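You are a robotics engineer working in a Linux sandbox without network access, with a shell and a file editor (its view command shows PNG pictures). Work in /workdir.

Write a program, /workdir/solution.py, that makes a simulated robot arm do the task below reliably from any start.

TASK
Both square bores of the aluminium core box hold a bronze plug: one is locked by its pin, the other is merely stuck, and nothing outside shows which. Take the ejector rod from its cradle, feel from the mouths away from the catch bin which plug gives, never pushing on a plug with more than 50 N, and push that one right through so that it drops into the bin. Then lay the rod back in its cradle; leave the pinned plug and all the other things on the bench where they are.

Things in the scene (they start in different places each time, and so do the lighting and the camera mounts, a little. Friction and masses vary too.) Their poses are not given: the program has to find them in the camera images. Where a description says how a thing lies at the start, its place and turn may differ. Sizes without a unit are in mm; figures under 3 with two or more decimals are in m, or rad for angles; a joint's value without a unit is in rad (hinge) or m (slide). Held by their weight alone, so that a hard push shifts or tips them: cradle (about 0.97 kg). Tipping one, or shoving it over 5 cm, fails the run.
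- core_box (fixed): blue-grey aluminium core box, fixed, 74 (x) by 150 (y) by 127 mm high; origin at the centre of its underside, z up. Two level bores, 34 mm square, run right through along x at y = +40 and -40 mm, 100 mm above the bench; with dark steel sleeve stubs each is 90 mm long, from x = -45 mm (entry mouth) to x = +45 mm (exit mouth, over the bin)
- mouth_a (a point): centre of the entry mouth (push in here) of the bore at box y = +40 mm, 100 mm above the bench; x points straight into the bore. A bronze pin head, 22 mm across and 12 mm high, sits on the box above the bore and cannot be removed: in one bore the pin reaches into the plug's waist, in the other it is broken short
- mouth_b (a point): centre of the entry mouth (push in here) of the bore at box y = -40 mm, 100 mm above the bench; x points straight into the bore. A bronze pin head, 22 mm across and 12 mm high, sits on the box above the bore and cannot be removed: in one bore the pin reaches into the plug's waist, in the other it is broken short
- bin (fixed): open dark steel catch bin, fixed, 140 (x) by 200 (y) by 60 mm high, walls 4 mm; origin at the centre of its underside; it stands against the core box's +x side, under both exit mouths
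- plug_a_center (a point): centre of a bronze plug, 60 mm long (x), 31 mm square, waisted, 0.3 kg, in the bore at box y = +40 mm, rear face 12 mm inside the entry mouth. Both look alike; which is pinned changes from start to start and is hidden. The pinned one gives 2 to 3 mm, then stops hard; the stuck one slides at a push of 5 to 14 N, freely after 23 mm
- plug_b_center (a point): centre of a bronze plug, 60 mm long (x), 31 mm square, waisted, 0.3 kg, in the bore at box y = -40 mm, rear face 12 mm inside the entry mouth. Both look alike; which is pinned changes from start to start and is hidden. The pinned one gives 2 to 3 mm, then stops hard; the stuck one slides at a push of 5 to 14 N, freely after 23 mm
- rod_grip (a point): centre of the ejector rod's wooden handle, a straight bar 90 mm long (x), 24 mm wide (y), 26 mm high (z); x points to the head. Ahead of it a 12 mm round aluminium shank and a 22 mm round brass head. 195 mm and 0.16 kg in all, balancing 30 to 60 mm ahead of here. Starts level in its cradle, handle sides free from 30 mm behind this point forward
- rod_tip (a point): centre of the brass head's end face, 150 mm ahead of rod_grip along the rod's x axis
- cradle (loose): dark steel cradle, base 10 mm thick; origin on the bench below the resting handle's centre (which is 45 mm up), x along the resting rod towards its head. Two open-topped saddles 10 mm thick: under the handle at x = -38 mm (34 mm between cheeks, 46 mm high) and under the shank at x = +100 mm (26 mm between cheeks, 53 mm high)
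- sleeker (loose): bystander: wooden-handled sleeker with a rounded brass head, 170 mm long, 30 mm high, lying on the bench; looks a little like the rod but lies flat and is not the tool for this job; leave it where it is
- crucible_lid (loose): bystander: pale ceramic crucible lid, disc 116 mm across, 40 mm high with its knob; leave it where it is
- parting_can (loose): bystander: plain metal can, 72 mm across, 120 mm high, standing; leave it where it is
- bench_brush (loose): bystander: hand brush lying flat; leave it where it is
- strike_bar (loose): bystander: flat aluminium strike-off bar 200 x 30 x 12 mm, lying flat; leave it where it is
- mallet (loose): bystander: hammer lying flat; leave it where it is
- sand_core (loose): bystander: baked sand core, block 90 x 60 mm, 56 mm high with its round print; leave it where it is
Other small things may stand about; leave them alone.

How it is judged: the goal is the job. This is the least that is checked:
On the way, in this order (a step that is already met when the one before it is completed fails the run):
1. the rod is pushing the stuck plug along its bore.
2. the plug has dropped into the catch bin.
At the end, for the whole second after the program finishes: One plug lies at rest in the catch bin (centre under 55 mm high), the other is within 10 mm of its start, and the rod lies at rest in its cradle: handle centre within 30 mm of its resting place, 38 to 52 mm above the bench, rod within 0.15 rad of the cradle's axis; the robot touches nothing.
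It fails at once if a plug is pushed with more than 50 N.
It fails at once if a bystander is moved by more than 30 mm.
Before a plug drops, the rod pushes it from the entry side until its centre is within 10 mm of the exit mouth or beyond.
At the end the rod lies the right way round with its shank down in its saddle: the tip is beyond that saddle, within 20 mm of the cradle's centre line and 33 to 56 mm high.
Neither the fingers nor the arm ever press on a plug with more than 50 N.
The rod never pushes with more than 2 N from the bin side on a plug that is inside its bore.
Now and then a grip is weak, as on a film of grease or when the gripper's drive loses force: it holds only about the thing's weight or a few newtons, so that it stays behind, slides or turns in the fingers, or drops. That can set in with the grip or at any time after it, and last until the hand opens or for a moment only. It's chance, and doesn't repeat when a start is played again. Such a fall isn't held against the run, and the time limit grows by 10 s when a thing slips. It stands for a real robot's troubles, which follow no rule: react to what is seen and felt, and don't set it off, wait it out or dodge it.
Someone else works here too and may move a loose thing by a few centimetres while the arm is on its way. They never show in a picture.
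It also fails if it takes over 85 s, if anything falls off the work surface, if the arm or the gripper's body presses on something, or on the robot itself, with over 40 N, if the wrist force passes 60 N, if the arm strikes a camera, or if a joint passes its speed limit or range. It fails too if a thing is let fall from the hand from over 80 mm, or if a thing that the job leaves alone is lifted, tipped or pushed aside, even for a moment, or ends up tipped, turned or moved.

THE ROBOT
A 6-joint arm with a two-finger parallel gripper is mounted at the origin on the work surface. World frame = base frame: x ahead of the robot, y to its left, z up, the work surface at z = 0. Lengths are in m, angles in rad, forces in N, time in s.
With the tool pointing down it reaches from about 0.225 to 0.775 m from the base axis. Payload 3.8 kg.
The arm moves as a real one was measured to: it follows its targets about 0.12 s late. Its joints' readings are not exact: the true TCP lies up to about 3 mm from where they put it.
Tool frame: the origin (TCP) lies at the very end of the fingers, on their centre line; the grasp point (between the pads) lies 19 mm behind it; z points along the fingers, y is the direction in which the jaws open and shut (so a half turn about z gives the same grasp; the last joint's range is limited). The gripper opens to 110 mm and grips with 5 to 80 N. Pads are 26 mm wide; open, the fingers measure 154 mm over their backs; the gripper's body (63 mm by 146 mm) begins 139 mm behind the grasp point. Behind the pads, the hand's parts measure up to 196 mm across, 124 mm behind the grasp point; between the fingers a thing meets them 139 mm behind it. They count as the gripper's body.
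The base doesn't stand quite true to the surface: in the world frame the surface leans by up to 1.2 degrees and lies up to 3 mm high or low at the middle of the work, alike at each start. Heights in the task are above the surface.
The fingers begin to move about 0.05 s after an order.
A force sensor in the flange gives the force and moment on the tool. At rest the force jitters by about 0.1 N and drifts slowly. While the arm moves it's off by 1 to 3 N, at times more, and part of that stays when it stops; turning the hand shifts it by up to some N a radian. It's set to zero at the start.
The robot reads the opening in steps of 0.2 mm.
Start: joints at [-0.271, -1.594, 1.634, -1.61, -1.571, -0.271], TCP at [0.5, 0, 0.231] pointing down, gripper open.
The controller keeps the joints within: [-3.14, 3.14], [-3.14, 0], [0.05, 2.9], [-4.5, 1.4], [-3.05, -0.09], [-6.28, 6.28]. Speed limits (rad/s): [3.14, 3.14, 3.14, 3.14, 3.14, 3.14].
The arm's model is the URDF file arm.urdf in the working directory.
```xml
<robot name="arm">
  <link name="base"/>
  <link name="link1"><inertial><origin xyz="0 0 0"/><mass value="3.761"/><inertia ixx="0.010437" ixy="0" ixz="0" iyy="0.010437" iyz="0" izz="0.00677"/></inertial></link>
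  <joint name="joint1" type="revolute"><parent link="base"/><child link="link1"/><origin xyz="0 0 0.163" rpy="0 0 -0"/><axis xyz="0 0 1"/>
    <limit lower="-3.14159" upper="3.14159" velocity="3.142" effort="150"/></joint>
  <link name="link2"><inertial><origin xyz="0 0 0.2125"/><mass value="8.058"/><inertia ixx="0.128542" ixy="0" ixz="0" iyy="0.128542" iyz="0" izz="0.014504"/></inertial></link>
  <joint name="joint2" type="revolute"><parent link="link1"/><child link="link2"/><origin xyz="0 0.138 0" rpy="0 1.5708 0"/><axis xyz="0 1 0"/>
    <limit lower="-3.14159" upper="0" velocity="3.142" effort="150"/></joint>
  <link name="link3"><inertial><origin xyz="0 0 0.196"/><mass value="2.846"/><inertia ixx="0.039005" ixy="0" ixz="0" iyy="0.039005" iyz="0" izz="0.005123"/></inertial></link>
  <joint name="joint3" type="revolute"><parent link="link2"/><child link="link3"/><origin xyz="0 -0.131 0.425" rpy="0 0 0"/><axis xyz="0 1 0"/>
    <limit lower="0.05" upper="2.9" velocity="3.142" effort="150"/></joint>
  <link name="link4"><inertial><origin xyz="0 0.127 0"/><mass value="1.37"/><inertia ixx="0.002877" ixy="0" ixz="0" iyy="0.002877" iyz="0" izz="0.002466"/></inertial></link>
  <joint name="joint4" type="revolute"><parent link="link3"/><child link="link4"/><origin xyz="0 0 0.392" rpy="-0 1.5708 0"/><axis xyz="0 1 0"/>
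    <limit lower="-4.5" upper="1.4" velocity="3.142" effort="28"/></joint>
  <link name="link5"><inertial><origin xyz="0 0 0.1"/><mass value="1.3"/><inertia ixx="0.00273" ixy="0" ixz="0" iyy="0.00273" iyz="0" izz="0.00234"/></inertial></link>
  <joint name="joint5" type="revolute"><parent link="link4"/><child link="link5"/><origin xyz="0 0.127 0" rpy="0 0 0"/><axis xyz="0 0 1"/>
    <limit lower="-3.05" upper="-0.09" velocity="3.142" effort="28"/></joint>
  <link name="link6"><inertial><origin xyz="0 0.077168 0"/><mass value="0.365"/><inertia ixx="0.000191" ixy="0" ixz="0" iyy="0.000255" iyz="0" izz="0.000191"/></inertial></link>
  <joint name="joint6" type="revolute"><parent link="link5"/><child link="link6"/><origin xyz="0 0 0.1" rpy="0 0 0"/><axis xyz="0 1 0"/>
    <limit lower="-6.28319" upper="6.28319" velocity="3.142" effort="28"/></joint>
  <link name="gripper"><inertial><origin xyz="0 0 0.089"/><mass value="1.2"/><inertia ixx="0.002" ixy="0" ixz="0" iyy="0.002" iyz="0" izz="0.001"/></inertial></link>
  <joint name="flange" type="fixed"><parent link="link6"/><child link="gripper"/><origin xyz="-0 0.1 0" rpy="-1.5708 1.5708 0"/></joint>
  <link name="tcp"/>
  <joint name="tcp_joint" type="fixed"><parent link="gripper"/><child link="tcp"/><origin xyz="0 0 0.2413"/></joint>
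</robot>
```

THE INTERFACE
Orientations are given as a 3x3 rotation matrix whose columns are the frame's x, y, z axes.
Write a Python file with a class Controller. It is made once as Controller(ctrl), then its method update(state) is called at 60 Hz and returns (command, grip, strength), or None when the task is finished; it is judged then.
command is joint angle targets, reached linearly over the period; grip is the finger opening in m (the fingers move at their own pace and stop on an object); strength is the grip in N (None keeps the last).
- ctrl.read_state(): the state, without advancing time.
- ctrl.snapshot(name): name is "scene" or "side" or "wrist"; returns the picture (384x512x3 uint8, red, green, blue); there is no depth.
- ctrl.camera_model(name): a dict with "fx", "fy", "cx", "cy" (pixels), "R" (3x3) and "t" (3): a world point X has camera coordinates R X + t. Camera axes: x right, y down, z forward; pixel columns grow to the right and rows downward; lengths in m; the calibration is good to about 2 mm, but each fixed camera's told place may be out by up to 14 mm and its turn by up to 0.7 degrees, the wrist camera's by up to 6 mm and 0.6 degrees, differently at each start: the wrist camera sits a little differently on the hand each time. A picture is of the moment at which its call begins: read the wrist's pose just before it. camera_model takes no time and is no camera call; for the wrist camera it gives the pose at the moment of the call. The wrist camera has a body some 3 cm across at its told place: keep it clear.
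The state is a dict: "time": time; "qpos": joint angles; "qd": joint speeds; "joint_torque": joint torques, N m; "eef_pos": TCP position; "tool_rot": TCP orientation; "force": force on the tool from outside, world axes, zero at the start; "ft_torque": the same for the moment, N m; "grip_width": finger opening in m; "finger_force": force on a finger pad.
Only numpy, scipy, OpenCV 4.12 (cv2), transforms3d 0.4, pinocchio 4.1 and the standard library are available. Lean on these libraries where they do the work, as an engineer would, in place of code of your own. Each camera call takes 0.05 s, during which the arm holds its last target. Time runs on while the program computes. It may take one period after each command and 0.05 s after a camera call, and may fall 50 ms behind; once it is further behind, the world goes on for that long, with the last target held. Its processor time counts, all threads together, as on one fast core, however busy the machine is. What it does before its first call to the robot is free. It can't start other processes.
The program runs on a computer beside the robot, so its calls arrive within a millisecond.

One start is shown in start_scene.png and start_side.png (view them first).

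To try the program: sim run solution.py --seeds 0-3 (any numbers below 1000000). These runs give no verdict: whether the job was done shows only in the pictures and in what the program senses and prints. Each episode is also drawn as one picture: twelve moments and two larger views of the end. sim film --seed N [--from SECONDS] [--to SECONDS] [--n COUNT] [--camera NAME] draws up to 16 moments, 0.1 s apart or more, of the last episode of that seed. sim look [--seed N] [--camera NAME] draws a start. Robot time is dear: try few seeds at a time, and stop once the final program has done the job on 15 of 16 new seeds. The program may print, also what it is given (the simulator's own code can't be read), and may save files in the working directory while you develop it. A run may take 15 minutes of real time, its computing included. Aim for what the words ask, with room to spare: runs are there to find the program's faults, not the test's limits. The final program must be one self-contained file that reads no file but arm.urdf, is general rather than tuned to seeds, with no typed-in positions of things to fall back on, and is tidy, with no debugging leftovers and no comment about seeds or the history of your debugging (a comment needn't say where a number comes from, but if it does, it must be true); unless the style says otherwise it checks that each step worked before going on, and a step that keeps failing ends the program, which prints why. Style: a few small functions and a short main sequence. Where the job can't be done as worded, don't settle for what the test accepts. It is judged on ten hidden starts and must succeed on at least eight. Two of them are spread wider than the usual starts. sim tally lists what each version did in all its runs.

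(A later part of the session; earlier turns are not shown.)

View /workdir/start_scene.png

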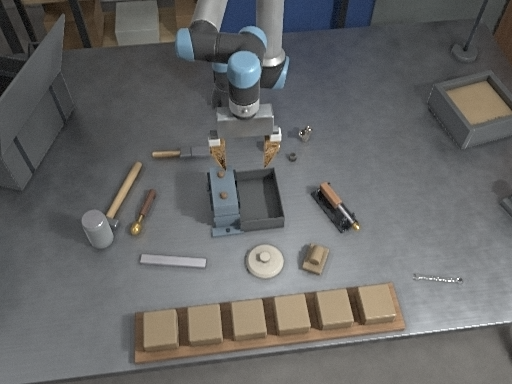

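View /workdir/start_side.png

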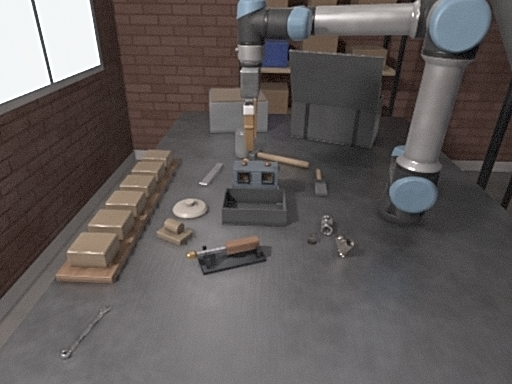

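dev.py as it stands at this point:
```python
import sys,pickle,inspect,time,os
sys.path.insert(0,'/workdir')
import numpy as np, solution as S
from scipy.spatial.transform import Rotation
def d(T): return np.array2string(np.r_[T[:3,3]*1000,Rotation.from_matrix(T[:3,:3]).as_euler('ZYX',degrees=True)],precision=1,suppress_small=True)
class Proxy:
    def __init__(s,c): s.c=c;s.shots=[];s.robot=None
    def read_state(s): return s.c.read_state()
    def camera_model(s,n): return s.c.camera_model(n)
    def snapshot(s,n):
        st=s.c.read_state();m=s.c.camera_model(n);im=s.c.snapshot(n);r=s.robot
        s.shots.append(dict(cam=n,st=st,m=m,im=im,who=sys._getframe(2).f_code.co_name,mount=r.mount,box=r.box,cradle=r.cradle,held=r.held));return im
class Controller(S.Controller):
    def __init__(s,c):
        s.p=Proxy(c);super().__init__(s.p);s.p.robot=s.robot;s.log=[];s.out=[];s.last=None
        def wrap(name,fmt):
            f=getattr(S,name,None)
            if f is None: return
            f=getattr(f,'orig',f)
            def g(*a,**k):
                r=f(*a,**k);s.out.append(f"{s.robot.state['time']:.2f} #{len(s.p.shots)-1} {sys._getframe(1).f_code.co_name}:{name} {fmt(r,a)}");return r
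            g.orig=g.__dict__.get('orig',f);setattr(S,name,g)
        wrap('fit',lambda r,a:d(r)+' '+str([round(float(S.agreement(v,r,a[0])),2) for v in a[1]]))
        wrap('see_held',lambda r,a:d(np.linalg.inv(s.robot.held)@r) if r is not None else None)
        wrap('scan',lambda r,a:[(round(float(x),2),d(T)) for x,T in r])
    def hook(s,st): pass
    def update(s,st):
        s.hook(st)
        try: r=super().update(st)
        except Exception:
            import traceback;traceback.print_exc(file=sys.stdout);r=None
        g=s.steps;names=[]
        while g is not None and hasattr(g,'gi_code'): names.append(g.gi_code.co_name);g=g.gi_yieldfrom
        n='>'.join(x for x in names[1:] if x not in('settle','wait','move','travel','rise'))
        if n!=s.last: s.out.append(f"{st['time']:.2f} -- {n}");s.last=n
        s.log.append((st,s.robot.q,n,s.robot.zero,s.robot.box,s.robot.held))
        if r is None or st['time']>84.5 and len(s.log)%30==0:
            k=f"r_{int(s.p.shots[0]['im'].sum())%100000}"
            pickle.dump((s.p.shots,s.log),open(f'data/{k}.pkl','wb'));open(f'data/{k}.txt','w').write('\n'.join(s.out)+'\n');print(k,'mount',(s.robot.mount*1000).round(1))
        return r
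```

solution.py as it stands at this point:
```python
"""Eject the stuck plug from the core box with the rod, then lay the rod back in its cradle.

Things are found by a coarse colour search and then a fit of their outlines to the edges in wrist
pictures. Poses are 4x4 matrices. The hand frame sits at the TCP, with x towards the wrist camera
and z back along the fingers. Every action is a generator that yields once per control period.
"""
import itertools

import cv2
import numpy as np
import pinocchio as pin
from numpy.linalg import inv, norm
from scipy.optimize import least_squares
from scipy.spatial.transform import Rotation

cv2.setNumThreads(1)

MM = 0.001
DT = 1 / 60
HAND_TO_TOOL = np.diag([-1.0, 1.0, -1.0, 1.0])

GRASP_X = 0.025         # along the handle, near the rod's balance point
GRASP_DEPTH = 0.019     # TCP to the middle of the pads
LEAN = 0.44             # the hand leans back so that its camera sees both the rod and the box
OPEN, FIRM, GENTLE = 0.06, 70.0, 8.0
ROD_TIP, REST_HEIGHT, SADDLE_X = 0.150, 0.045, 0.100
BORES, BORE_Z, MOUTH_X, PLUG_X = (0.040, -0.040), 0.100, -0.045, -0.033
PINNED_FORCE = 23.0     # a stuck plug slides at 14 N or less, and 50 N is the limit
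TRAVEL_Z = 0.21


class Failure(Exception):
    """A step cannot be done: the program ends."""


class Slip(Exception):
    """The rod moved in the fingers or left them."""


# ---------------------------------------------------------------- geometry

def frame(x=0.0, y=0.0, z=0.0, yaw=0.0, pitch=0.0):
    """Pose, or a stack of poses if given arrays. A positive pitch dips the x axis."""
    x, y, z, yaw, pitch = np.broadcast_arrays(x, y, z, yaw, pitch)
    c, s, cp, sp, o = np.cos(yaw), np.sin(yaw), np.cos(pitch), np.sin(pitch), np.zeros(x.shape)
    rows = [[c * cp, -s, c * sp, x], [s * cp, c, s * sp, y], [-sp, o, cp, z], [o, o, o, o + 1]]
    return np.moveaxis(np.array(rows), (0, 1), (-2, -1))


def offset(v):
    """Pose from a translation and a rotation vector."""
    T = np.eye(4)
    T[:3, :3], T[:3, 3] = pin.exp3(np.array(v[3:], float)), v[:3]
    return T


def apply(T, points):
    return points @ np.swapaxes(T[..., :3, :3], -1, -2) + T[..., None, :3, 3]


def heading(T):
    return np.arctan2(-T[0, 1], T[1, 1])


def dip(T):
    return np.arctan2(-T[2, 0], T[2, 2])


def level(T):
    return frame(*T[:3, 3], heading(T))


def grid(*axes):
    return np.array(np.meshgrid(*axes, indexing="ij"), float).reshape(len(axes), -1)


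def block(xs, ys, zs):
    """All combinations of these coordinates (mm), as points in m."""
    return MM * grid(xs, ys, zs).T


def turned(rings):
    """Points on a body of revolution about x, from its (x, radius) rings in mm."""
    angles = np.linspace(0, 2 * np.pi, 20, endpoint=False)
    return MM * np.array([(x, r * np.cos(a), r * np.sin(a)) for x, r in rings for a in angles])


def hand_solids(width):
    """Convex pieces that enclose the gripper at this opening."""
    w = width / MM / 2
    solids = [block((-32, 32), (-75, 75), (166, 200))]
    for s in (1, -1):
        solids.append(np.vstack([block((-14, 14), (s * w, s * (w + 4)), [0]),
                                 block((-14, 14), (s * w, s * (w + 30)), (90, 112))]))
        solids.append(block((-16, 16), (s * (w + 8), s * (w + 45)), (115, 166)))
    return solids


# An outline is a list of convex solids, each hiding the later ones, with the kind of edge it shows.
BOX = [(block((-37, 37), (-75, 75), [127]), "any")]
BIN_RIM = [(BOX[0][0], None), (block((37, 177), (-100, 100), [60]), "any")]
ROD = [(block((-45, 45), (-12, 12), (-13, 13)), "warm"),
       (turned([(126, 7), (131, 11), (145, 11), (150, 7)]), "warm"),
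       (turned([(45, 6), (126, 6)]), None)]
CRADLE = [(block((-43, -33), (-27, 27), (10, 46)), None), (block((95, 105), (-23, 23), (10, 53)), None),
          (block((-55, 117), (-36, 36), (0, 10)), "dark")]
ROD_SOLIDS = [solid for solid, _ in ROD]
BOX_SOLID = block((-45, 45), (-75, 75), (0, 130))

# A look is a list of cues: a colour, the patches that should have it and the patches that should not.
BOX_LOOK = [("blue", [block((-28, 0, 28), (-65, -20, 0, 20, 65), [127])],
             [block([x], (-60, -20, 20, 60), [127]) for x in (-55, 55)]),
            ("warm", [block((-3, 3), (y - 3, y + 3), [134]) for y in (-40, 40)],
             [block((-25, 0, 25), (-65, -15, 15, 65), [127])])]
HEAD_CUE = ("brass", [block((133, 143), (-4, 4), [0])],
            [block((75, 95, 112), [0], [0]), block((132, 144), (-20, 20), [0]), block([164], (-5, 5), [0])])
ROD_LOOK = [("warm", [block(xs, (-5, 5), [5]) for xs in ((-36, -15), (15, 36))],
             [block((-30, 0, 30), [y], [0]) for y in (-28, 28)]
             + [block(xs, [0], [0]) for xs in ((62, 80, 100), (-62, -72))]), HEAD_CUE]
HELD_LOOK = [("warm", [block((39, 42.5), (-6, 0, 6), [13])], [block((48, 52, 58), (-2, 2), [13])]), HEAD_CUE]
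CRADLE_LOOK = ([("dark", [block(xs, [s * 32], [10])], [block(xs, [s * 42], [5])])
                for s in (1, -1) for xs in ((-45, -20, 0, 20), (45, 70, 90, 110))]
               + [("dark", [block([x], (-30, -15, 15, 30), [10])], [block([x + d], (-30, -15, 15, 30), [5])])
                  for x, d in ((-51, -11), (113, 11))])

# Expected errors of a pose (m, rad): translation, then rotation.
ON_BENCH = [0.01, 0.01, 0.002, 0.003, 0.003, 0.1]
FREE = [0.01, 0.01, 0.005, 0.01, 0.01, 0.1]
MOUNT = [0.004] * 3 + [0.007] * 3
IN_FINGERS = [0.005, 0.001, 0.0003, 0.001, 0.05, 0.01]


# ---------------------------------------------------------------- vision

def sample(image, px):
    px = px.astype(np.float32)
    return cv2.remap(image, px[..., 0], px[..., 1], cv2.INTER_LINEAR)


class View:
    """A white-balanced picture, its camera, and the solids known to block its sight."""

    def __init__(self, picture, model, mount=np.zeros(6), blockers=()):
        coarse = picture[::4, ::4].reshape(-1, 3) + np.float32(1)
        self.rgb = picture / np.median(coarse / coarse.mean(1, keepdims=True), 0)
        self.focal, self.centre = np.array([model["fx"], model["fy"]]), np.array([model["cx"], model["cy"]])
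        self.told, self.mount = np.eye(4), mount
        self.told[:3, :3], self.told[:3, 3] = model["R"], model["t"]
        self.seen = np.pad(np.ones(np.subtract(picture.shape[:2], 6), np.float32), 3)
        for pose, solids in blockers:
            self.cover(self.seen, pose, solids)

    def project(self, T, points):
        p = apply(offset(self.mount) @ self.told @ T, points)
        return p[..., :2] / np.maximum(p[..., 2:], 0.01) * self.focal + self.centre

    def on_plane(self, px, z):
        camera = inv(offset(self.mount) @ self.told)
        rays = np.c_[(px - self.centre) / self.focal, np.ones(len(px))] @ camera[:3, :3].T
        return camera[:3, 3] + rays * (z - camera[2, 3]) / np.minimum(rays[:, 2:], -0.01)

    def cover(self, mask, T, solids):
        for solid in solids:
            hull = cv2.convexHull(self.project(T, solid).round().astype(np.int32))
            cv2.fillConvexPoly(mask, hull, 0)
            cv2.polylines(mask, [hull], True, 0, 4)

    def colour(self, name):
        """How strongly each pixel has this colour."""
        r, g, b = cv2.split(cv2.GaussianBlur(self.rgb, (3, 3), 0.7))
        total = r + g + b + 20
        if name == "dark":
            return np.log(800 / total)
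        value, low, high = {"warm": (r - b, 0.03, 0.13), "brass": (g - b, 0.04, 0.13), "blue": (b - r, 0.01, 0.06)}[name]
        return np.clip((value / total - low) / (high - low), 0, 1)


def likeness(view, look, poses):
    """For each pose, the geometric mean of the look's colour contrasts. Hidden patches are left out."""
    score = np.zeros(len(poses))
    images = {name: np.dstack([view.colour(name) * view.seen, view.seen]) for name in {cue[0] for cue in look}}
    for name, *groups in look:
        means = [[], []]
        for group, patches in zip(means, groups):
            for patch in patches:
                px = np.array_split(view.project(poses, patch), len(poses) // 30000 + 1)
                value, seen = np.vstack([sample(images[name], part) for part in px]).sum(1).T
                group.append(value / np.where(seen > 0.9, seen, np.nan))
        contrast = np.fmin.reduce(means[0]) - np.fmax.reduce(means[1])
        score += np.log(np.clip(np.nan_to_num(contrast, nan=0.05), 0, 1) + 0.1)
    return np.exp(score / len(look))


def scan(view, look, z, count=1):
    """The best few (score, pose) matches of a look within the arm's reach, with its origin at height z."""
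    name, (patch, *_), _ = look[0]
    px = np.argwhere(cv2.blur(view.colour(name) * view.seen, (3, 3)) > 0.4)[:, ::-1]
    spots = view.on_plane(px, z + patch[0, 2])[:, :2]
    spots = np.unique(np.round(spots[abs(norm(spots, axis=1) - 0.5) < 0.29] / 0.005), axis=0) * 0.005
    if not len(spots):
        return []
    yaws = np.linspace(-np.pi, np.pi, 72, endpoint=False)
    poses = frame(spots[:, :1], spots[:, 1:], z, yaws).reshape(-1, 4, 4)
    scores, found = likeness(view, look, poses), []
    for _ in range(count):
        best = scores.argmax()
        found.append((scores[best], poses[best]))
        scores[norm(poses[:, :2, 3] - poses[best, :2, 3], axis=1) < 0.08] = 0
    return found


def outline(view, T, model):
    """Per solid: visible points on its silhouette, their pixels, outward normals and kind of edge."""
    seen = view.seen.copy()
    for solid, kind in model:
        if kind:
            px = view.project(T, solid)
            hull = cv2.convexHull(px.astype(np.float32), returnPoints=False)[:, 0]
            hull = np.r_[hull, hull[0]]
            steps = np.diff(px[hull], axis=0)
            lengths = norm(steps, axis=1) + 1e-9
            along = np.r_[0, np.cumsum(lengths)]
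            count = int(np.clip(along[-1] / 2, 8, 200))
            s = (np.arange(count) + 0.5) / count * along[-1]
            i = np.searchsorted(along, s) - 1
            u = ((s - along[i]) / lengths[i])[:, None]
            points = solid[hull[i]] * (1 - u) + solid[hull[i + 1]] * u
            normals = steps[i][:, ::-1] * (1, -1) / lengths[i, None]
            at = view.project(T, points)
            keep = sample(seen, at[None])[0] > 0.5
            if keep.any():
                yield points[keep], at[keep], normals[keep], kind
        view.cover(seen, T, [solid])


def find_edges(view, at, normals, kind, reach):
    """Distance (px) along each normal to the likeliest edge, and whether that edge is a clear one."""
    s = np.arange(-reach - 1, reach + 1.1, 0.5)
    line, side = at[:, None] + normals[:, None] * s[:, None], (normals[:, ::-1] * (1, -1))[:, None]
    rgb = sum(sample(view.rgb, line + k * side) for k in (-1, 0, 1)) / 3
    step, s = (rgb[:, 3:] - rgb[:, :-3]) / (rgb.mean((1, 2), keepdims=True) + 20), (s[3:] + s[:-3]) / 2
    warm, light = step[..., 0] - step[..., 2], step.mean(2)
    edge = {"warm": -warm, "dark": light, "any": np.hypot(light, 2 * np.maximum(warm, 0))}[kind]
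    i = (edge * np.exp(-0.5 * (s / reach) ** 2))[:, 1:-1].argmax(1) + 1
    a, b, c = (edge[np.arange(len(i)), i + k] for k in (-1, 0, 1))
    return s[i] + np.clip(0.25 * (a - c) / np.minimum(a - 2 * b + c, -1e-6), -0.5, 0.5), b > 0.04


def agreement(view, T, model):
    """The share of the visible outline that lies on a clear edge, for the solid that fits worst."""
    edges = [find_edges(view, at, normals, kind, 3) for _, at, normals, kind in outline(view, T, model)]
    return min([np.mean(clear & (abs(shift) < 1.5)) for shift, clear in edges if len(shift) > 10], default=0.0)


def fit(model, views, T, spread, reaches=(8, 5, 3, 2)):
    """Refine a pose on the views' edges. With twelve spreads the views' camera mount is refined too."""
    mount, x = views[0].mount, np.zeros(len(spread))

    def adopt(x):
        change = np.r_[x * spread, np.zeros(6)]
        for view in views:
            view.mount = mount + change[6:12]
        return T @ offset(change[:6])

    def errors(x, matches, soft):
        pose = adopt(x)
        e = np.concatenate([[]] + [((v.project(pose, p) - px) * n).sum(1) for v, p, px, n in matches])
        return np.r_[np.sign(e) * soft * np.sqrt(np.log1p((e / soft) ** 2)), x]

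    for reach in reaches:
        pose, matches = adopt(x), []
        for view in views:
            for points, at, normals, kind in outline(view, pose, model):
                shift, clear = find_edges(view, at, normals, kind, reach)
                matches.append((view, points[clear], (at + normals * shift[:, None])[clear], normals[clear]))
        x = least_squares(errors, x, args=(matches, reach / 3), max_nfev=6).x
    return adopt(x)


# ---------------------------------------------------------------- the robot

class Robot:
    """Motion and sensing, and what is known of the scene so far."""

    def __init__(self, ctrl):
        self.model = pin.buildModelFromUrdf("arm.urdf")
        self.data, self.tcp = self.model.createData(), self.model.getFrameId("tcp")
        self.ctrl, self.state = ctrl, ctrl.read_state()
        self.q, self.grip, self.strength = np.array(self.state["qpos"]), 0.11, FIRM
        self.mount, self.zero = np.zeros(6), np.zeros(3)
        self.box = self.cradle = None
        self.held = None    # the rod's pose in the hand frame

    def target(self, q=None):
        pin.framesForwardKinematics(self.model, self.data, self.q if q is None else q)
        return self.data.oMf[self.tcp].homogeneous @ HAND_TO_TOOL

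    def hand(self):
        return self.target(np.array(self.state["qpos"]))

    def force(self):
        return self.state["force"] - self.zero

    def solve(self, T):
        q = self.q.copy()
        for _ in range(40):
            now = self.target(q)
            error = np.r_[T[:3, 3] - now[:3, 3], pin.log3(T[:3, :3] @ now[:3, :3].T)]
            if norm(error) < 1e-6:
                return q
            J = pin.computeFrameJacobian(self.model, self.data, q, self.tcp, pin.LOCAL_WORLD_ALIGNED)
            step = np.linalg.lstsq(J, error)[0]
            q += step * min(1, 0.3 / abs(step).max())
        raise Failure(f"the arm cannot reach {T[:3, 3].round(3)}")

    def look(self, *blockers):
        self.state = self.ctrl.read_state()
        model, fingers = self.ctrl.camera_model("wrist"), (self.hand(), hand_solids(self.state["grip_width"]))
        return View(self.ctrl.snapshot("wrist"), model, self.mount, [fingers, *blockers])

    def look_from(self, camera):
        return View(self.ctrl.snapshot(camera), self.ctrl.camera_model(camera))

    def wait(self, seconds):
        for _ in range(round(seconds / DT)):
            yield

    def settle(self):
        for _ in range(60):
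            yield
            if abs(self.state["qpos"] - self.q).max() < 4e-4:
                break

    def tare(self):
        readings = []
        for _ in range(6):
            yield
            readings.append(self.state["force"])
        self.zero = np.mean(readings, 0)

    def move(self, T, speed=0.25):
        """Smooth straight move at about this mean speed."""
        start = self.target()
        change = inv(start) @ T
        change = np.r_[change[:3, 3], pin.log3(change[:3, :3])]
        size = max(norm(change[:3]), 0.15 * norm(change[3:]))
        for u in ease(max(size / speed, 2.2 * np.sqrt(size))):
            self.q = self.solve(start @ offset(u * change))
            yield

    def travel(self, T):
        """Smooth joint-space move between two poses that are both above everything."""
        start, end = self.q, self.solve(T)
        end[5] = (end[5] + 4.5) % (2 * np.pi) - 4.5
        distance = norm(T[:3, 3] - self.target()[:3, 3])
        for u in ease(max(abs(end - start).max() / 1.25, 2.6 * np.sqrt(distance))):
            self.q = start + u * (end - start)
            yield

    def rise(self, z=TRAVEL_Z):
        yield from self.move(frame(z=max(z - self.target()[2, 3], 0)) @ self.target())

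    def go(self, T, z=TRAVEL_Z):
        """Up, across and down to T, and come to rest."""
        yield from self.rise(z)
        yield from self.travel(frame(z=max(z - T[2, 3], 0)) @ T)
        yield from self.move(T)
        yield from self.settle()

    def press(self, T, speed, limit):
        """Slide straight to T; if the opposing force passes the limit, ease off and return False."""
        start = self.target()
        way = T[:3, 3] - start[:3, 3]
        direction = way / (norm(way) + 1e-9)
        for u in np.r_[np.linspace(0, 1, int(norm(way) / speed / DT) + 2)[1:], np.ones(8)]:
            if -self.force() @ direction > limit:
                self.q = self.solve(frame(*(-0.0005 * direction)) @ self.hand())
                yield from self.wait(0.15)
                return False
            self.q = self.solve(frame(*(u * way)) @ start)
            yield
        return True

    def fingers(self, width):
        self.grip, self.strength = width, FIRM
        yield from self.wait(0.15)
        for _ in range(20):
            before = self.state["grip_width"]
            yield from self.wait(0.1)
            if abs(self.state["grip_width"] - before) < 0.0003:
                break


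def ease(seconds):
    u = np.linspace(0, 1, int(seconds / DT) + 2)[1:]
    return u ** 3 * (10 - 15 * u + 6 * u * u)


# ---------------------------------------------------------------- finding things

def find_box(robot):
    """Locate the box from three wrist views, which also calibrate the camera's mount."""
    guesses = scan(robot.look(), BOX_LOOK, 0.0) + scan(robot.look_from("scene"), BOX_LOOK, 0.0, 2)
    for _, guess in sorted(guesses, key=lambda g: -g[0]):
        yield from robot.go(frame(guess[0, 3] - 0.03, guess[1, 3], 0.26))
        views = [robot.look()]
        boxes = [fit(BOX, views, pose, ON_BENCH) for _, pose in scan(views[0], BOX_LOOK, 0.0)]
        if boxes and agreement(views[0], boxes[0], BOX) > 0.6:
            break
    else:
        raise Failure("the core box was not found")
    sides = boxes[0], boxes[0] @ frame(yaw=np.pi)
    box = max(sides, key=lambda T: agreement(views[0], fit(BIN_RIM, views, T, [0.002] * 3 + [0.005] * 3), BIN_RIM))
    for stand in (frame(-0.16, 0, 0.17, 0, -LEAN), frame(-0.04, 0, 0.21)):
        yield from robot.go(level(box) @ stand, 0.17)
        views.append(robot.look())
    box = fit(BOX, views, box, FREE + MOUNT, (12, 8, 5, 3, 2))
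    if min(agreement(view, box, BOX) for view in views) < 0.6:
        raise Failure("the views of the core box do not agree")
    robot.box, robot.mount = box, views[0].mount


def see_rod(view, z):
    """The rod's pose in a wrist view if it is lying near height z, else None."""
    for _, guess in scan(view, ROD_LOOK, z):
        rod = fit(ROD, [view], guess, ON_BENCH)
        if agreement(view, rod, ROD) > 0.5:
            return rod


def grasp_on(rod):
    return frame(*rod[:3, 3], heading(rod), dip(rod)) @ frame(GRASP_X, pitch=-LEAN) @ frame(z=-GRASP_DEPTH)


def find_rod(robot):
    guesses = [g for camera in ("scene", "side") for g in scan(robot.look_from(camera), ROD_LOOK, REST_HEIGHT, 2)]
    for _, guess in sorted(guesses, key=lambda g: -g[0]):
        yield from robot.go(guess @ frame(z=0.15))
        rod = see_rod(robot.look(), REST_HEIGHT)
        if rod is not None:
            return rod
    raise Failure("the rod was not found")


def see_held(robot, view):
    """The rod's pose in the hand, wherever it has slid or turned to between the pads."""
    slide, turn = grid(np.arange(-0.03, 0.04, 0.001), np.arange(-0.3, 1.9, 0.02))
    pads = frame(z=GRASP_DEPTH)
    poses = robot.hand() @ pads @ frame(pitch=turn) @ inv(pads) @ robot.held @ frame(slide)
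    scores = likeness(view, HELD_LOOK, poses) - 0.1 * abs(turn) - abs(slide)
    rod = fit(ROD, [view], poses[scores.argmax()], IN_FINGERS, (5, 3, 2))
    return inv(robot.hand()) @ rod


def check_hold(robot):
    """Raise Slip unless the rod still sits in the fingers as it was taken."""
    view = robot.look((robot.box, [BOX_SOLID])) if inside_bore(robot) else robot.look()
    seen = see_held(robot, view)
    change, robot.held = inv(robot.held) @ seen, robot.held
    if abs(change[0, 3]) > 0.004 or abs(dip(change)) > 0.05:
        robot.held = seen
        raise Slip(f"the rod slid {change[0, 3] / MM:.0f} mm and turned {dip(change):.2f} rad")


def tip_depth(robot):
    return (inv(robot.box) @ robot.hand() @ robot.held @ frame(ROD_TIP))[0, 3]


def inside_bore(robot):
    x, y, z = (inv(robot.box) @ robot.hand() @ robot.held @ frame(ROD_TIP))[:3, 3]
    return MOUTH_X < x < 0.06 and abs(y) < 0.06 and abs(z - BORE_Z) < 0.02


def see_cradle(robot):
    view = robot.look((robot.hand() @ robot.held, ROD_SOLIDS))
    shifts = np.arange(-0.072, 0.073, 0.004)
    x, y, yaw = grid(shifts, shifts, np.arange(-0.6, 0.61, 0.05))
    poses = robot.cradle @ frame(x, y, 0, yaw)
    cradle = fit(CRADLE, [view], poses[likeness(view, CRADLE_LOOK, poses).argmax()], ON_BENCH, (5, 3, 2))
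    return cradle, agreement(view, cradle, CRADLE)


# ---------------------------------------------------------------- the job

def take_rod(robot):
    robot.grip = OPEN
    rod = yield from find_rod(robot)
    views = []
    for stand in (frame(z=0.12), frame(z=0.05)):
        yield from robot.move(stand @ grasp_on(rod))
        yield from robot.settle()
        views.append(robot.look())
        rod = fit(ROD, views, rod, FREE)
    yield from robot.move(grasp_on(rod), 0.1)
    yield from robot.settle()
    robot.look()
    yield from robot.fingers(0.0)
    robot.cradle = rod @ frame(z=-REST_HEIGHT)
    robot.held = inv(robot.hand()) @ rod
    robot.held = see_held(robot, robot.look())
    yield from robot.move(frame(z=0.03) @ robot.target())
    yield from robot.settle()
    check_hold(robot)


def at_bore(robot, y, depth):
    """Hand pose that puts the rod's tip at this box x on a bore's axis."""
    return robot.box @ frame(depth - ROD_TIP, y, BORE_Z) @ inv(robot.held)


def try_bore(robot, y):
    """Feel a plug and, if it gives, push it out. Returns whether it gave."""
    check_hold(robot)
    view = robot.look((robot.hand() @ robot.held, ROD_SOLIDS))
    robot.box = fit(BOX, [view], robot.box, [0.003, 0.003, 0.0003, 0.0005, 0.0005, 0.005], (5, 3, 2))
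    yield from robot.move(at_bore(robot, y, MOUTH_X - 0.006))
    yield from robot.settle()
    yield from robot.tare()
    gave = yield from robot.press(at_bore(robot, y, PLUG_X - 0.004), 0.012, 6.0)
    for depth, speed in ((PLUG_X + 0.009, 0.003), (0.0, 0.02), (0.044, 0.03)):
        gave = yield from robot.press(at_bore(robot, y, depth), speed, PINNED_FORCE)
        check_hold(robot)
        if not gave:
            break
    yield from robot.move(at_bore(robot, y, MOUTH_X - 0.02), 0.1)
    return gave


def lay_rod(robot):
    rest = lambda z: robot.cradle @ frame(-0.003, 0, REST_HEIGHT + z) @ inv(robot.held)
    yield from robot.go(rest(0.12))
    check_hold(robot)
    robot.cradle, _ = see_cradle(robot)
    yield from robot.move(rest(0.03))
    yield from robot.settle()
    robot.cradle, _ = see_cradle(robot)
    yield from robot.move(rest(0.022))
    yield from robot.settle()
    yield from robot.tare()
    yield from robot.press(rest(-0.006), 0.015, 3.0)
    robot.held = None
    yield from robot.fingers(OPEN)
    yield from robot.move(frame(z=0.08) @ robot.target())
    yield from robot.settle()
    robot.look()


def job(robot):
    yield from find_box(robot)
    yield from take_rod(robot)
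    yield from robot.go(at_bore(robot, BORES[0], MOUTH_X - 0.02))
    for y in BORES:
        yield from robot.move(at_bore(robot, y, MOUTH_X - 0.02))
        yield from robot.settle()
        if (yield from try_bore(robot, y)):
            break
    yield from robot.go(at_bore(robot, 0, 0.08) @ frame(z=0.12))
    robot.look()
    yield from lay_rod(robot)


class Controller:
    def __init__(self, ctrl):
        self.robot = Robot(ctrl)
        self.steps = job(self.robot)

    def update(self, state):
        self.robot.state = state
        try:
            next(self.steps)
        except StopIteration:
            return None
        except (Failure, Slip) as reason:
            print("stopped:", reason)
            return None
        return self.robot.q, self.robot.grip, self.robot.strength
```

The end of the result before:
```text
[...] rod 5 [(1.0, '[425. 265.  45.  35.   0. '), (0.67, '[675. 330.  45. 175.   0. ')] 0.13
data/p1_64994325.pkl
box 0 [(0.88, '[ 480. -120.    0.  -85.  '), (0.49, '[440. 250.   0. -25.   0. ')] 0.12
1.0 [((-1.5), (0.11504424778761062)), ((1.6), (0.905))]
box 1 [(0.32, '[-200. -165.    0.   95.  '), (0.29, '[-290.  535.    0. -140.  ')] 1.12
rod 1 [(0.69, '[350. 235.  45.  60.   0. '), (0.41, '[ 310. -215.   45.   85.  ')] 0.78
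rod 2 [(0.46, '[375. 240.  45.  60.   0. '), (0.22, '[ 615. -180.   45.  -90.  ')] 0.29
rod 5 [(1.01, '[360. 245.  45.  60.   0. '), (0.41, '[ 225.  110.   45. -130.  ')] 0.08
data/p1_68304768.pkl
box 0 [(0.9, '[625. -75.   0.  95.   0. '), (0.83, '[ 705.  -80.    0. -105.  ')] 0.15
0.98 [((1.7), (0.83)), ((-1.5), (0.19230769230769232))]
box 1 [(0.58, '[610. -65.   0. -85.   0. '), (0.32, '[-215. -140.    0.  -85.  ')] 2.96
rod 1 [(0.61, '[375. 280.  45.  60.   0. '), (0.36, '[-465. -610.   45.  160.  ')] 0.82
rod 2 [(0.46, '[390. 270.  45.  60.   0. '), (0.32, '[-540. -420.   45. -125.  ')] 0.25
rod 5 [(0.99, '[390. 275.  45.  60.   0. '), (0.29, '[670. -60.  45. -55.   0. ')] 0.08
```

```bash
cd /workdir; python - <<'E'
s=open('solution.py').read()
a=s.index('    px = np.argwhere(cv2.blur');b=s.index('    if not len(spots)')
s=s[:a]+'''    strength = cv2.blur(view.colour(name) * view.seen, (3, 3))
    spots = view.on_plane(np.argwhere(strength > 0.4)[:, ::-1], z + patch[0, 2])[:, :2]
    spots = spots[(abs(norm(spots, axis=1) - 0.5) < 0.29) & (spots[:, 0] > 0.1)]
    cell = 0.005
    while len(cells := np.unique(np.round(spots / cell), axis=0)) > 1500:
        cell *= 1.2
    spots = cells * cell
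'''+s[b:]
open('solution.py','w').write(s)
E
sim run dev.py --seeds 0; cat data/r_*.txt
```

```text
seed 0: ran (33.49 s, 1.69 s of it while the program computed)
  peaks (forces smoothed over 0.04 s; joint_speed as a share of its limit): {'wrist_N': 23.37, 'joint_speed': 0.73}
  printed:
    stopped: the rod slid 32 mm and turned -0.17 rad
    r_41171 mount [-0.6  3.9 -3.6 -1.7 -0.5 -3.3]
seed 0 drawn, picture: /workdir/pics/film_10_0.png
1 run
0.00 #0 find_box:scan [(0.92, '[500. -35.   0.  75.   0.   0.]')]
0.00 #1 find_box:scan [(0.53, '[ 485.  -30.    0. -105.    0.    0.]'), (0.24, '[565. -40.   0.  80.   0.   0.]')]
0.00 -- find_box>go
1.69 #2 find_box:scan [(0.92, '[ 500.  -35.    0. -100.    0.    0.]')]
1.69 #2 find_box:fit [ 498.1  -29.8    2.5 -102.7    0.    -0. ] [0.99]
1.69 #2 <lambda>:fit [ 500.   -33.7    1.1 -102.7    0.1   -0. ] [0.4]
1.69 #2 <lambda>:fit [491.3 -24.1   0.1  77.3   0.1  -0.2] [0.71]
5.12 #4 find_box:fit [503.2 -29.6  -0.4  77.2  -0.7  -0.5] [0.99, 0.98, 0.99]
5.12 #5 find_rod:scan [(0.53, '[380. 290.  45.  55.   0.   0.]'), (0.27, '[ 420. -415.   45.  160.    0.    0.]')]
5.12 #6 find_rod:scan [(0.59, '[395. 290.  45.  55.   0.   0.]'), (0.25, '[ 425. -555.   45.  -75.    0.    0.]')]
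5.12 -- take_rod>find_rod>go
7.91 #7 see_rod:scan [(1.01, '[395. 280.  45.  55.   0.   0.]')]
7.91 #7 see_rod:fit [398.  279.7  41.4  55.6   0.    0. ] [0.56]
7.91 -- take_rod
8.93 #8 take_rod:fit [401.  279.7  39.8  55.4   0.2  -0. ] [0.74]
9.87 #9 take_rod:fit [400.9 279.4  40.3  55.5  -0.2  -0.1] [0.74, 0.82]
10.70 -- take_rod>fingers
11.10 #11 see_held:fit [402.9 278.1  39.3  55.8  -1.1  -0.1] [0.56]
11.10 #11 take_rod:see_held [ 0.  -2.4 -1.   0.3 -1.  -0. ]
11.10 -- take_rod
11.78 #12 see_held:fit [403.1 278.1  68.6  55.8  -1.   -0.1] [0.52]
11.78 #12 check_hold:see_held [ 0.1 -0.2 -0.5  0.   0.1 -0. ]
11.78 -- go
15.60 -- 
15.63 #13 see_held:fit [ 414.9 -230.9   96.2   77.    -0.5   -0.5] [0.66]
15.63 #13 check_hold:see_held [ 0.3  0.6 -0.5 -0.2  0.2 -0. ]
15.68 #14 try_bore:fit [502.7 -29.1  -0.4  77.3  -0.7  -0.5] [1.0]
15.63 -- try_bore
16.20 -- try_bore>tare
16.30 -- try_bore>press
21.20 #15 see_held:fit [ 422.4 -197.2   97.5   77.4   -0.1   -0.6] [0.62]
21.20 #15 check_hold:see_held [-0.   0.6 -0.   0.1  0.2 -0. ]
21.20 -- try_bore
21.67 -- 
22.57 #16 see_held:fit [ 492.6 -248.1   96.9   77.1   -0.9   -0.5] [0.66]
22.57 #16 check_hold:see_held [ 0.3  0.5 -0.5 -0.2 -0.3 -0. ]
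22.62 #17 try_bore:fit [502.4 -30.2  -0.5  77.2  -0.7  -0.5] [1.0]
22.57 -- try_bore
23.12 -- try_bore>tare
23.22 -- try_bore>press
29.02 #18 see_held:fit [ 501.1 -209.9   97.8   77.1   -0.6   -0.5] [0.67]
29.02 #18 check_hold:see_held [ 0.1  0.5 -0.  -0.1 -0.  -0. ]
30.42 #19 see_held:fit [ 506.1 -186.6   97.9   77.2   -0.8   -0.5] [0.59]
30.42 #19 check_hold:see_held [-0.   0.7 -0.  -0.1 -0.1 -0. ]
32.08 #20 see_held:fit [ 522.9 -113.   100.4   77.8  -10.6   -0.7] [0.05]
32.08 #20 check_hold:see_held [ 31.5   0.6   1.6   0.5 -10.   -0.2]
32.08 --
```

```bash
cd /workdir; cat > show.py <<'E'
import sys,pickle
from solution import *
from dev import d
def load(k): return pickle.load(open(f'data/r_{k}.pkl','rb'))
def hand(s):
    T=np.eye(4);T[:3,:3]=s['st']['tool_rot'];T[:3,3]=s['st']['eef_pos'];return T@HAND_TO_TOOL
def mk(s,mount=None,bl=()):
    w=s['cam']=='wrist'
    return View(s['im'],s['m'],(s['mount'] if mount is None else mount) if w else np.zeros(6),[(hand(s),hand_solids(s['st']['grip_width'])),*bl] if w else [])
def draw(v,items,f=2):
    im=cv2.resize(np.clip(v.rgb[...,::-1]*1.2,0,255).astype('uint8'),None,fx=f,fy=f,interpolation=cv2.INTER_CUBIC)
    for T,m in items:
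        if T is not None:
            for p,at,n,k in outline(v,T,m):
                for a in at[::2]: cv2.circle(im,tuple(((a+.5)*f-.5).round().astype(int).tolist()),1 if f>2 else 0,(0,255,0),-1)
    return im
def sheet(I,n,name='m.png'):
    I=I+[I[0]*0]*(-len(I)%n);cv2.imwrite(name,np.vstack([np.hstack(I[i:i+n]) for i in range(0,len(I),n)]))
if __name__=='__main__':
    S,L=load(sys.argv[1]);I=[]
    for i in map(int,sys.argv[2].split(',')):
        s=S[i];im=draw(mk(s),[(s['box'],BOX),(s['cradle'],CRADLE),(None if s['held'] is None else hand(s)@s['held'],ROD)])
        if s['cam']=='wrist' and len(sys.argv)<4: im=im[:680,262:762].copy()
        cv2.putText(im,f"{i} {s['who']} {s['st']['time']:.1f}",(5,20),0,.6,(0,255,255),2);I.append(im)
    sheet(I,4 if len(sys.argv)<4 else 2)
E
cat > ft.py <<'E'
from show import *
S,L=load(sys.argv[1]);a,b,n=map(float,sys.argv[2:5]);np.set_printoptions(precision=2,suppress=True)
for st,q,name,z,box,held in [l for l in L if a<=l[0]['time']<=b][::int(n)]:
    T=inv(box)@hand({'st':st});p=(T@held@frame(.15))[:3,3]*1000 if held is not None else None
    print(f"{st['time']:.2f}",name[-20:],p,box[:3,:3].T@(st['force']-z),st['ft_torque'],round(st['grip_width']*1000,1),round(st['finger_force'],1))
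E
python show.py 41171 9,10,11,13,15,18,19,20; python ft.py 41171 16.3 21.3 8;python ft.py 41171 24 32.2 12
```

View /workdir/m.png

```text
16.30 try_bore>press [-51.02  40.08  99.94] [-0.1  -0.15 -0.1 ] [-1.45  0.62  0.02] 21.6 70.0
16.43 try_bore>press [-50.56  40.08  99.89] [-0.76  0.28  0.18] [-1.47  0.63  0.03] 21.6 70.0
16.57 try_bore>press [-49.21  40.07  99.91] [ 0.33 -0.09  0.07] [-1.46  0.6   0.02] 21.6 70.0
16.70 try_bore>press [-47.62  40.08  99.89] [ 0.26  0.32 -0.09] [-1.46  0.62  0.03] 21.6 70.0
16.83 try_bore>press [-46.05  40.07  99.91] [ 0.28 -0.   -0.16] [-1.46  0.62  0.03] 21.6 70.0
16.97 try_bore>press [-44.46  40.08  99.9 ] [-0.5   0.07 -0.11] [-1.48  0.61  0.03] 21.6 70.0
17.10 try_bore>press [-42.92  40.1   99.88] [ 0.31 -0.37  0.52] [-1.47  0.61  0.03] 21.6 70.0
17.23 try_bore>press [-41.33  40.07  99.92] [-0.38 -0.14  0.27] [-1.46  0.62  0.01] 21.6 70.0
17.37 try_bore>press [-39.73  40.06  99.93] [-0.21 -0.   -0.19] [-1.48  0.61  0.02] 21.6 70.0
17.50 try_bore>press [-38.15  40.07  99.92] [-0.38  0.14 -0.12] [-1.48  0.62  0.02] 21.6 70.0
17.63 try_bore>press [-37.16  40.09  99.91] [ 0.01  0.11 -0.57] [-1.46  0.63  0.02] 21.6 70.0
17.77 try_bore>press [-36.87  40.07  99.92] [-0.39  0.44 -0.4 ] [-1.45  0.63  0.04] 21.6 70.0
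17.90 try_bore>press [-36.45  40.09  99.91] [ 0.05  0.28 -0.26] [-1.47  0.63  0.  ] 21.6 70.0
18.03 try_bore>press [-36.1   40.07  99.93] [-0.16  0.08 -0.01] [-1.47  0.63  0.02] 21.6 70.0
18.17 try_bore>press [-35.71  40.05  99.93] [ 0.12  0.01 -0.2 ] [-1.47  0.62  0.02] 21.6 70.0
18.30 try_bore>press [-35.27  40.05  99.92] [-0.15 -0.43 -0.04] [-1.46  0.62  0.03] 21.6 70.0
18.43 try_bore>press [-34.89  40.09  99.92] [-0.25  0.21  0.04] [-1.46  0.63  0.01] 21.6 70.0
18.57 try_bore>press [-34.51  40.08  99.91] [-0.06  0.1   0.23] [-1.47  0.62  0.01] 21.6 70.0
18.70 try_bore>press [-34.06  40.08  99.91] [-0.16 -0.25 -0.11] [-1.47  0.61  0.02] 21.6 70.0
18.83 try_bore>press [-33.73  40.1   99.9 ] [0.21 0.26 0.06] [-1.46  0.61  0.02] 21.6 70.0
18.97 try_bore>press [-33.31  40.08  99.91] [ 0.01  0.18 -0.13] [-1.47  0.62  0.01] 21.6 70.0
19.10 try_bore>press [-33.09  40.06  99.88] [-2.37 -0.08  0.27] [-2.01  0.8   0.06] 21.6 70.0
19.23 try_bore>press [-32.91  40.03  99.84] [-3.32  0.3   0.71] [-2.32  0.87  0.06] 21.6 70.0
19.37 try_bore>press [-32.48  40.03  99.85] [-3.75  0.2   0.12] [-2.33  0.85  0.02] 21.6 70.0
19.50 try_bore>press [-32.15  39.97  99.85] [-3.56  0.05  0.34] [-2.33  0.83  0.02] 21.6 70.0
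19.63 try_bore>press [-31.72  40.02  99.81] [-3.09 -0.16  0.39] [-2.34  0.82  0.02] 21.6 70.0
19.77 try_bore>press [-31.33  39.97  99.82] [-3.38 -0.24  0.49] [-2.35  0.82  0.01] 21.6 70.0
19.90 try_bore>press [-30.97  40.01  99.81] [-4.06  0.34  0.4 ] [-2.49  0.87  0.02] 21.6 70.0
20.03 try_bore>press [-30.77  40.    99.75] [-6.16  0.17  0.82] [-3.    1.06  0.11] 21.6 70.0
20.17 try_bore>press [-30.63  39.96  99.71] [-8.24  0.51  1.23] [-3.51  1.23  0.14] 21.6 70.0
20.30 try_bore>press [-30.49  39.94  99.66] [-10.44   0.68   1.61] [-4.06  1.42  0.16] 21.6 70.0
20.43 try_bore>press [-30.35  39.89  99.64] [-12.75   0.63   1.7 ] [-4.61  1.6   0.2 ] 21.6 70.0
20.57 try_bore>press [-30.24  39.83  99.58] [-14.97   0.94   1.9 ] [-5.16  1.76  0.25] 21.6 70.0
20.70 try_bore>press [-30.08  39.82  99.51] [-17.11   1.02   2.07] [-5.72  1.96  0.3 ] 21.6 70.0
20.83 try_bore>press [-29.95  39.79  99.45] [-19.61   1.35   2.99] [-6.28  2.13  0.33] 21.6 70.0
20.97 try_bore>press [-29.88  39.74  99.41] [-21.91   1.41   2.65] [-6.86  2.31  0.37] 21.6 70.0
21.10 try_bore>press [-29.99  39.74  99.31] [-18.87   1.69   3.23] [-6.04  2.2   0.41] 21.6 70.0
21.28 try_bore [-30.73  39.7   99.25] [-4.22  0.3   1.26] [-2.51  0.93  0.09] 21.6 70.0
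24.00 try_bore>press [-43.1  -39.95  99.92] [-0.06  0.3  -0.33] [-1.47  0.63  0.02] 21.6 70.0
24.20 try_bore>press [-40.74 -39.9   99.89] [ 0.17 -0.29 -0.08] [-1.46  0.62  0.02] 21.6 70.0
24.40 try_bore>press [-38.38 -39.94  99.91] [-0.01 -0.15 -0.12] [-1.46  0.6   0.03] 21.6 70.0
24.60 try_bore>press [-37.07 -39.94  99.91] [ 0.31 -0.01  0.12] [-1.46  0.61  0.03] 21.6 70.0
24.80 try_bore>press [-36.53 -39.9   99.88] [0.63 0.33 0.02] [-1.46  0.62  0.03] 21.6 70.0
25.00 try_bore>press [-35.95 -39.92  99.9 ] [ 0.13  0.4  -0.12] [-1.47  0.63  0.02] 21.6 70.0
25.20 try_bore>press [-35.38 -39.94  99.9 ] [ 0.18  0.02 -0.04] [-1.46  0.63  0.03] 21.6 70.0
25.40 try_bore>press [-34.76 -39.93  99.88] [ 0.08  0.06 -0.15] [-1.46  0.64  0.02] 21.6 70.0
25.60 try_bore>press [-34.15 -39.91  99.91] [-0.12 -0.06 -0.14] [-1.46  0.61  0.03] 21.6 70.0
25.80 try_bore>press [-33.57 -39.91  99.86] [ 0.    0.36 -0.03] [-1.46  0.61  0.02] 21.6 70.0
26.00 try_bore>press [-33.25 -39.93  99.82] [-2.73  0.38  0.46] [-2.16  0.89  0.11] 21.6 70.0
26.20 try_bore>press [-32.77 -39.99  99.83] [-3.61  0.41  0.27] [-2.31  0.86  0.05] 21.6 70.0
26.40 try_bore>press [-32.22 -39.96  99.8 ] [-3.52  0.05  0.43] [-2.34  0.83  0.02] 21.6 70.0
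26.60 try_bore>press [-31.58 -39.96  99.8 ] [-3.58  0.38  0.39] [-2.34  0.84  0.02] 21.6 70.0
26.80 try_bore>press [-31.01 -39.98  99.81] [-3.78  0.21  0.12] [-2.36  0.83  0.01] 21.6 70.0
27.00 try_bore>press [-30.41 -39.98  99.81] [-3.45  0.46  0.34] [-2.34  0.84  0.01] 21.6 70.0
27.20 try_bore>press [-29.8  -40.    99.83] [-3.68  0.23  0.22] [-2.33  0.85  0.01] 21.6 70.0
27.40 try_bore>press [-29.22 -40.    99.82] [-3.4  -0.21  0.09] [-2.34  0.82  0.01] 21.6 70.0
27.60 try_bore>press [-28.62 -40.    99.82] [-3.31 -0.04  0.24] [-2.35  0.81  0.01] 21.6 70.0
27.80 try_bore>press [-28.01 -39.99  99.84] [-3.11 -0.01  0.15] [-2.35  0.84  0.  ] 21.6 70.0
28.00 try_bore>press [-27.44 -39.97  99.79] [-3.22  0.14  0.18] [-2.35  0.82  0.01] 21.6 70.0
28.20 try_bore>press [-26.83 -39.99  99.81] [-3.24  0.3  -0.16] [-2.37  0.83  0.02] 21.6 70.0
28.40 try_bore>press [-26.27 -40.01  99.82] [-3.26  0.15  0.2 ] [-2.36  0.83  0.01] 21.6 70.0
28.60 try_bore>press [-25.61 -40.    99.83] [-3.07 -0.27 -0.14] [-2.36  0.83  0.02] 21.6 70.0
28.80 try_bore>press [-25.02 -39.98  99.8 ] [-3.1  -0.24  0.1 ] [-2.35  0.83  0.01] 21.6 70.0
29.00 try_bore>press [-24.48 -39.97  99.8 ] [-2.99 -0.38  0.17] [-2.35  0.83  0.01] 21.6 70.0
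29.25 try_bore>press [-22.97 -40.    99.79] [-3.28  0.38 -0.04] [-2.39  0.82  0.01] 21.6 70.0
29.45 try_bore>press [-19.14 -40.    99.82] [-3.06  0.15 -0.01] [-2.39  0.82  0.02] 21.6 70.0
29.65 try_bore>press [-15.18 -39.99  99.8 ] [-2.91  0.01 -1.04] [-2.42  0.83 -0.  ] 21.6 70.0
29.85 try_bore>press [-11.27 -39.96  99.76] [-2.36 -0.25 -0.79] [-2.42  0.84 -0.01] 21.6 70.0
30.05 try_bore>press [ -7.03 -39.83  99.71] [-0.52 -0.27 -2.24] [-2.18  0.77  0.01] 21.6 70.0
30.25 try_bore>press [ -3.07 -39.82  99.67] [-0.54  0.09 -2.52] [-2.22  0.79  0.04] 21.6 70.0
30.50 try_bore>press [ -0.27 -39.81  99.69] [-0.73 -0.36 -2.35] [-2.24  0.8   0.03] 21.6 70.0
30.70 try_bore>press [  3.4  -39.83  99.68] [-0.56  0.33 -2.17] [-2.23  0.79  0.01] 21.6 70.0
30.90 try_bore>press [  9.33 -39.85  99.73] [-0.52  0.08  0.15] [-1.58  0.66  0.02] 21.6 70.0
31.10 try_bore>press [ 15.22 -39.94  99.85] [-1.16  0.08  0.57] [-1.74  0.68  0.03] 21.6 70.0
31.30 try_bore>press [ 21.18 -39.94  99.88] [-0.33 -0.03 -0.34] [-1.8   0.7   0.02] 21.6 70.0
31.50 try_bore>press [ 27.2  -39.94  99.89] [0.01 0.48 0.38] [-1.54  0.64  0.02] 21.6 70.0
31.70 try_bore>press [ 33.17 -39.92  99.88] [ 0.31 -0.06  0.01] [-1.47  0.62  0.02] 21.6 70.0
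31.90 try_bore>press [ 39.1  -39.92  99.9 ] [ 0.12  0.   -0.55] [-1.46  0.6   0.  ] 21.6 70.0
```

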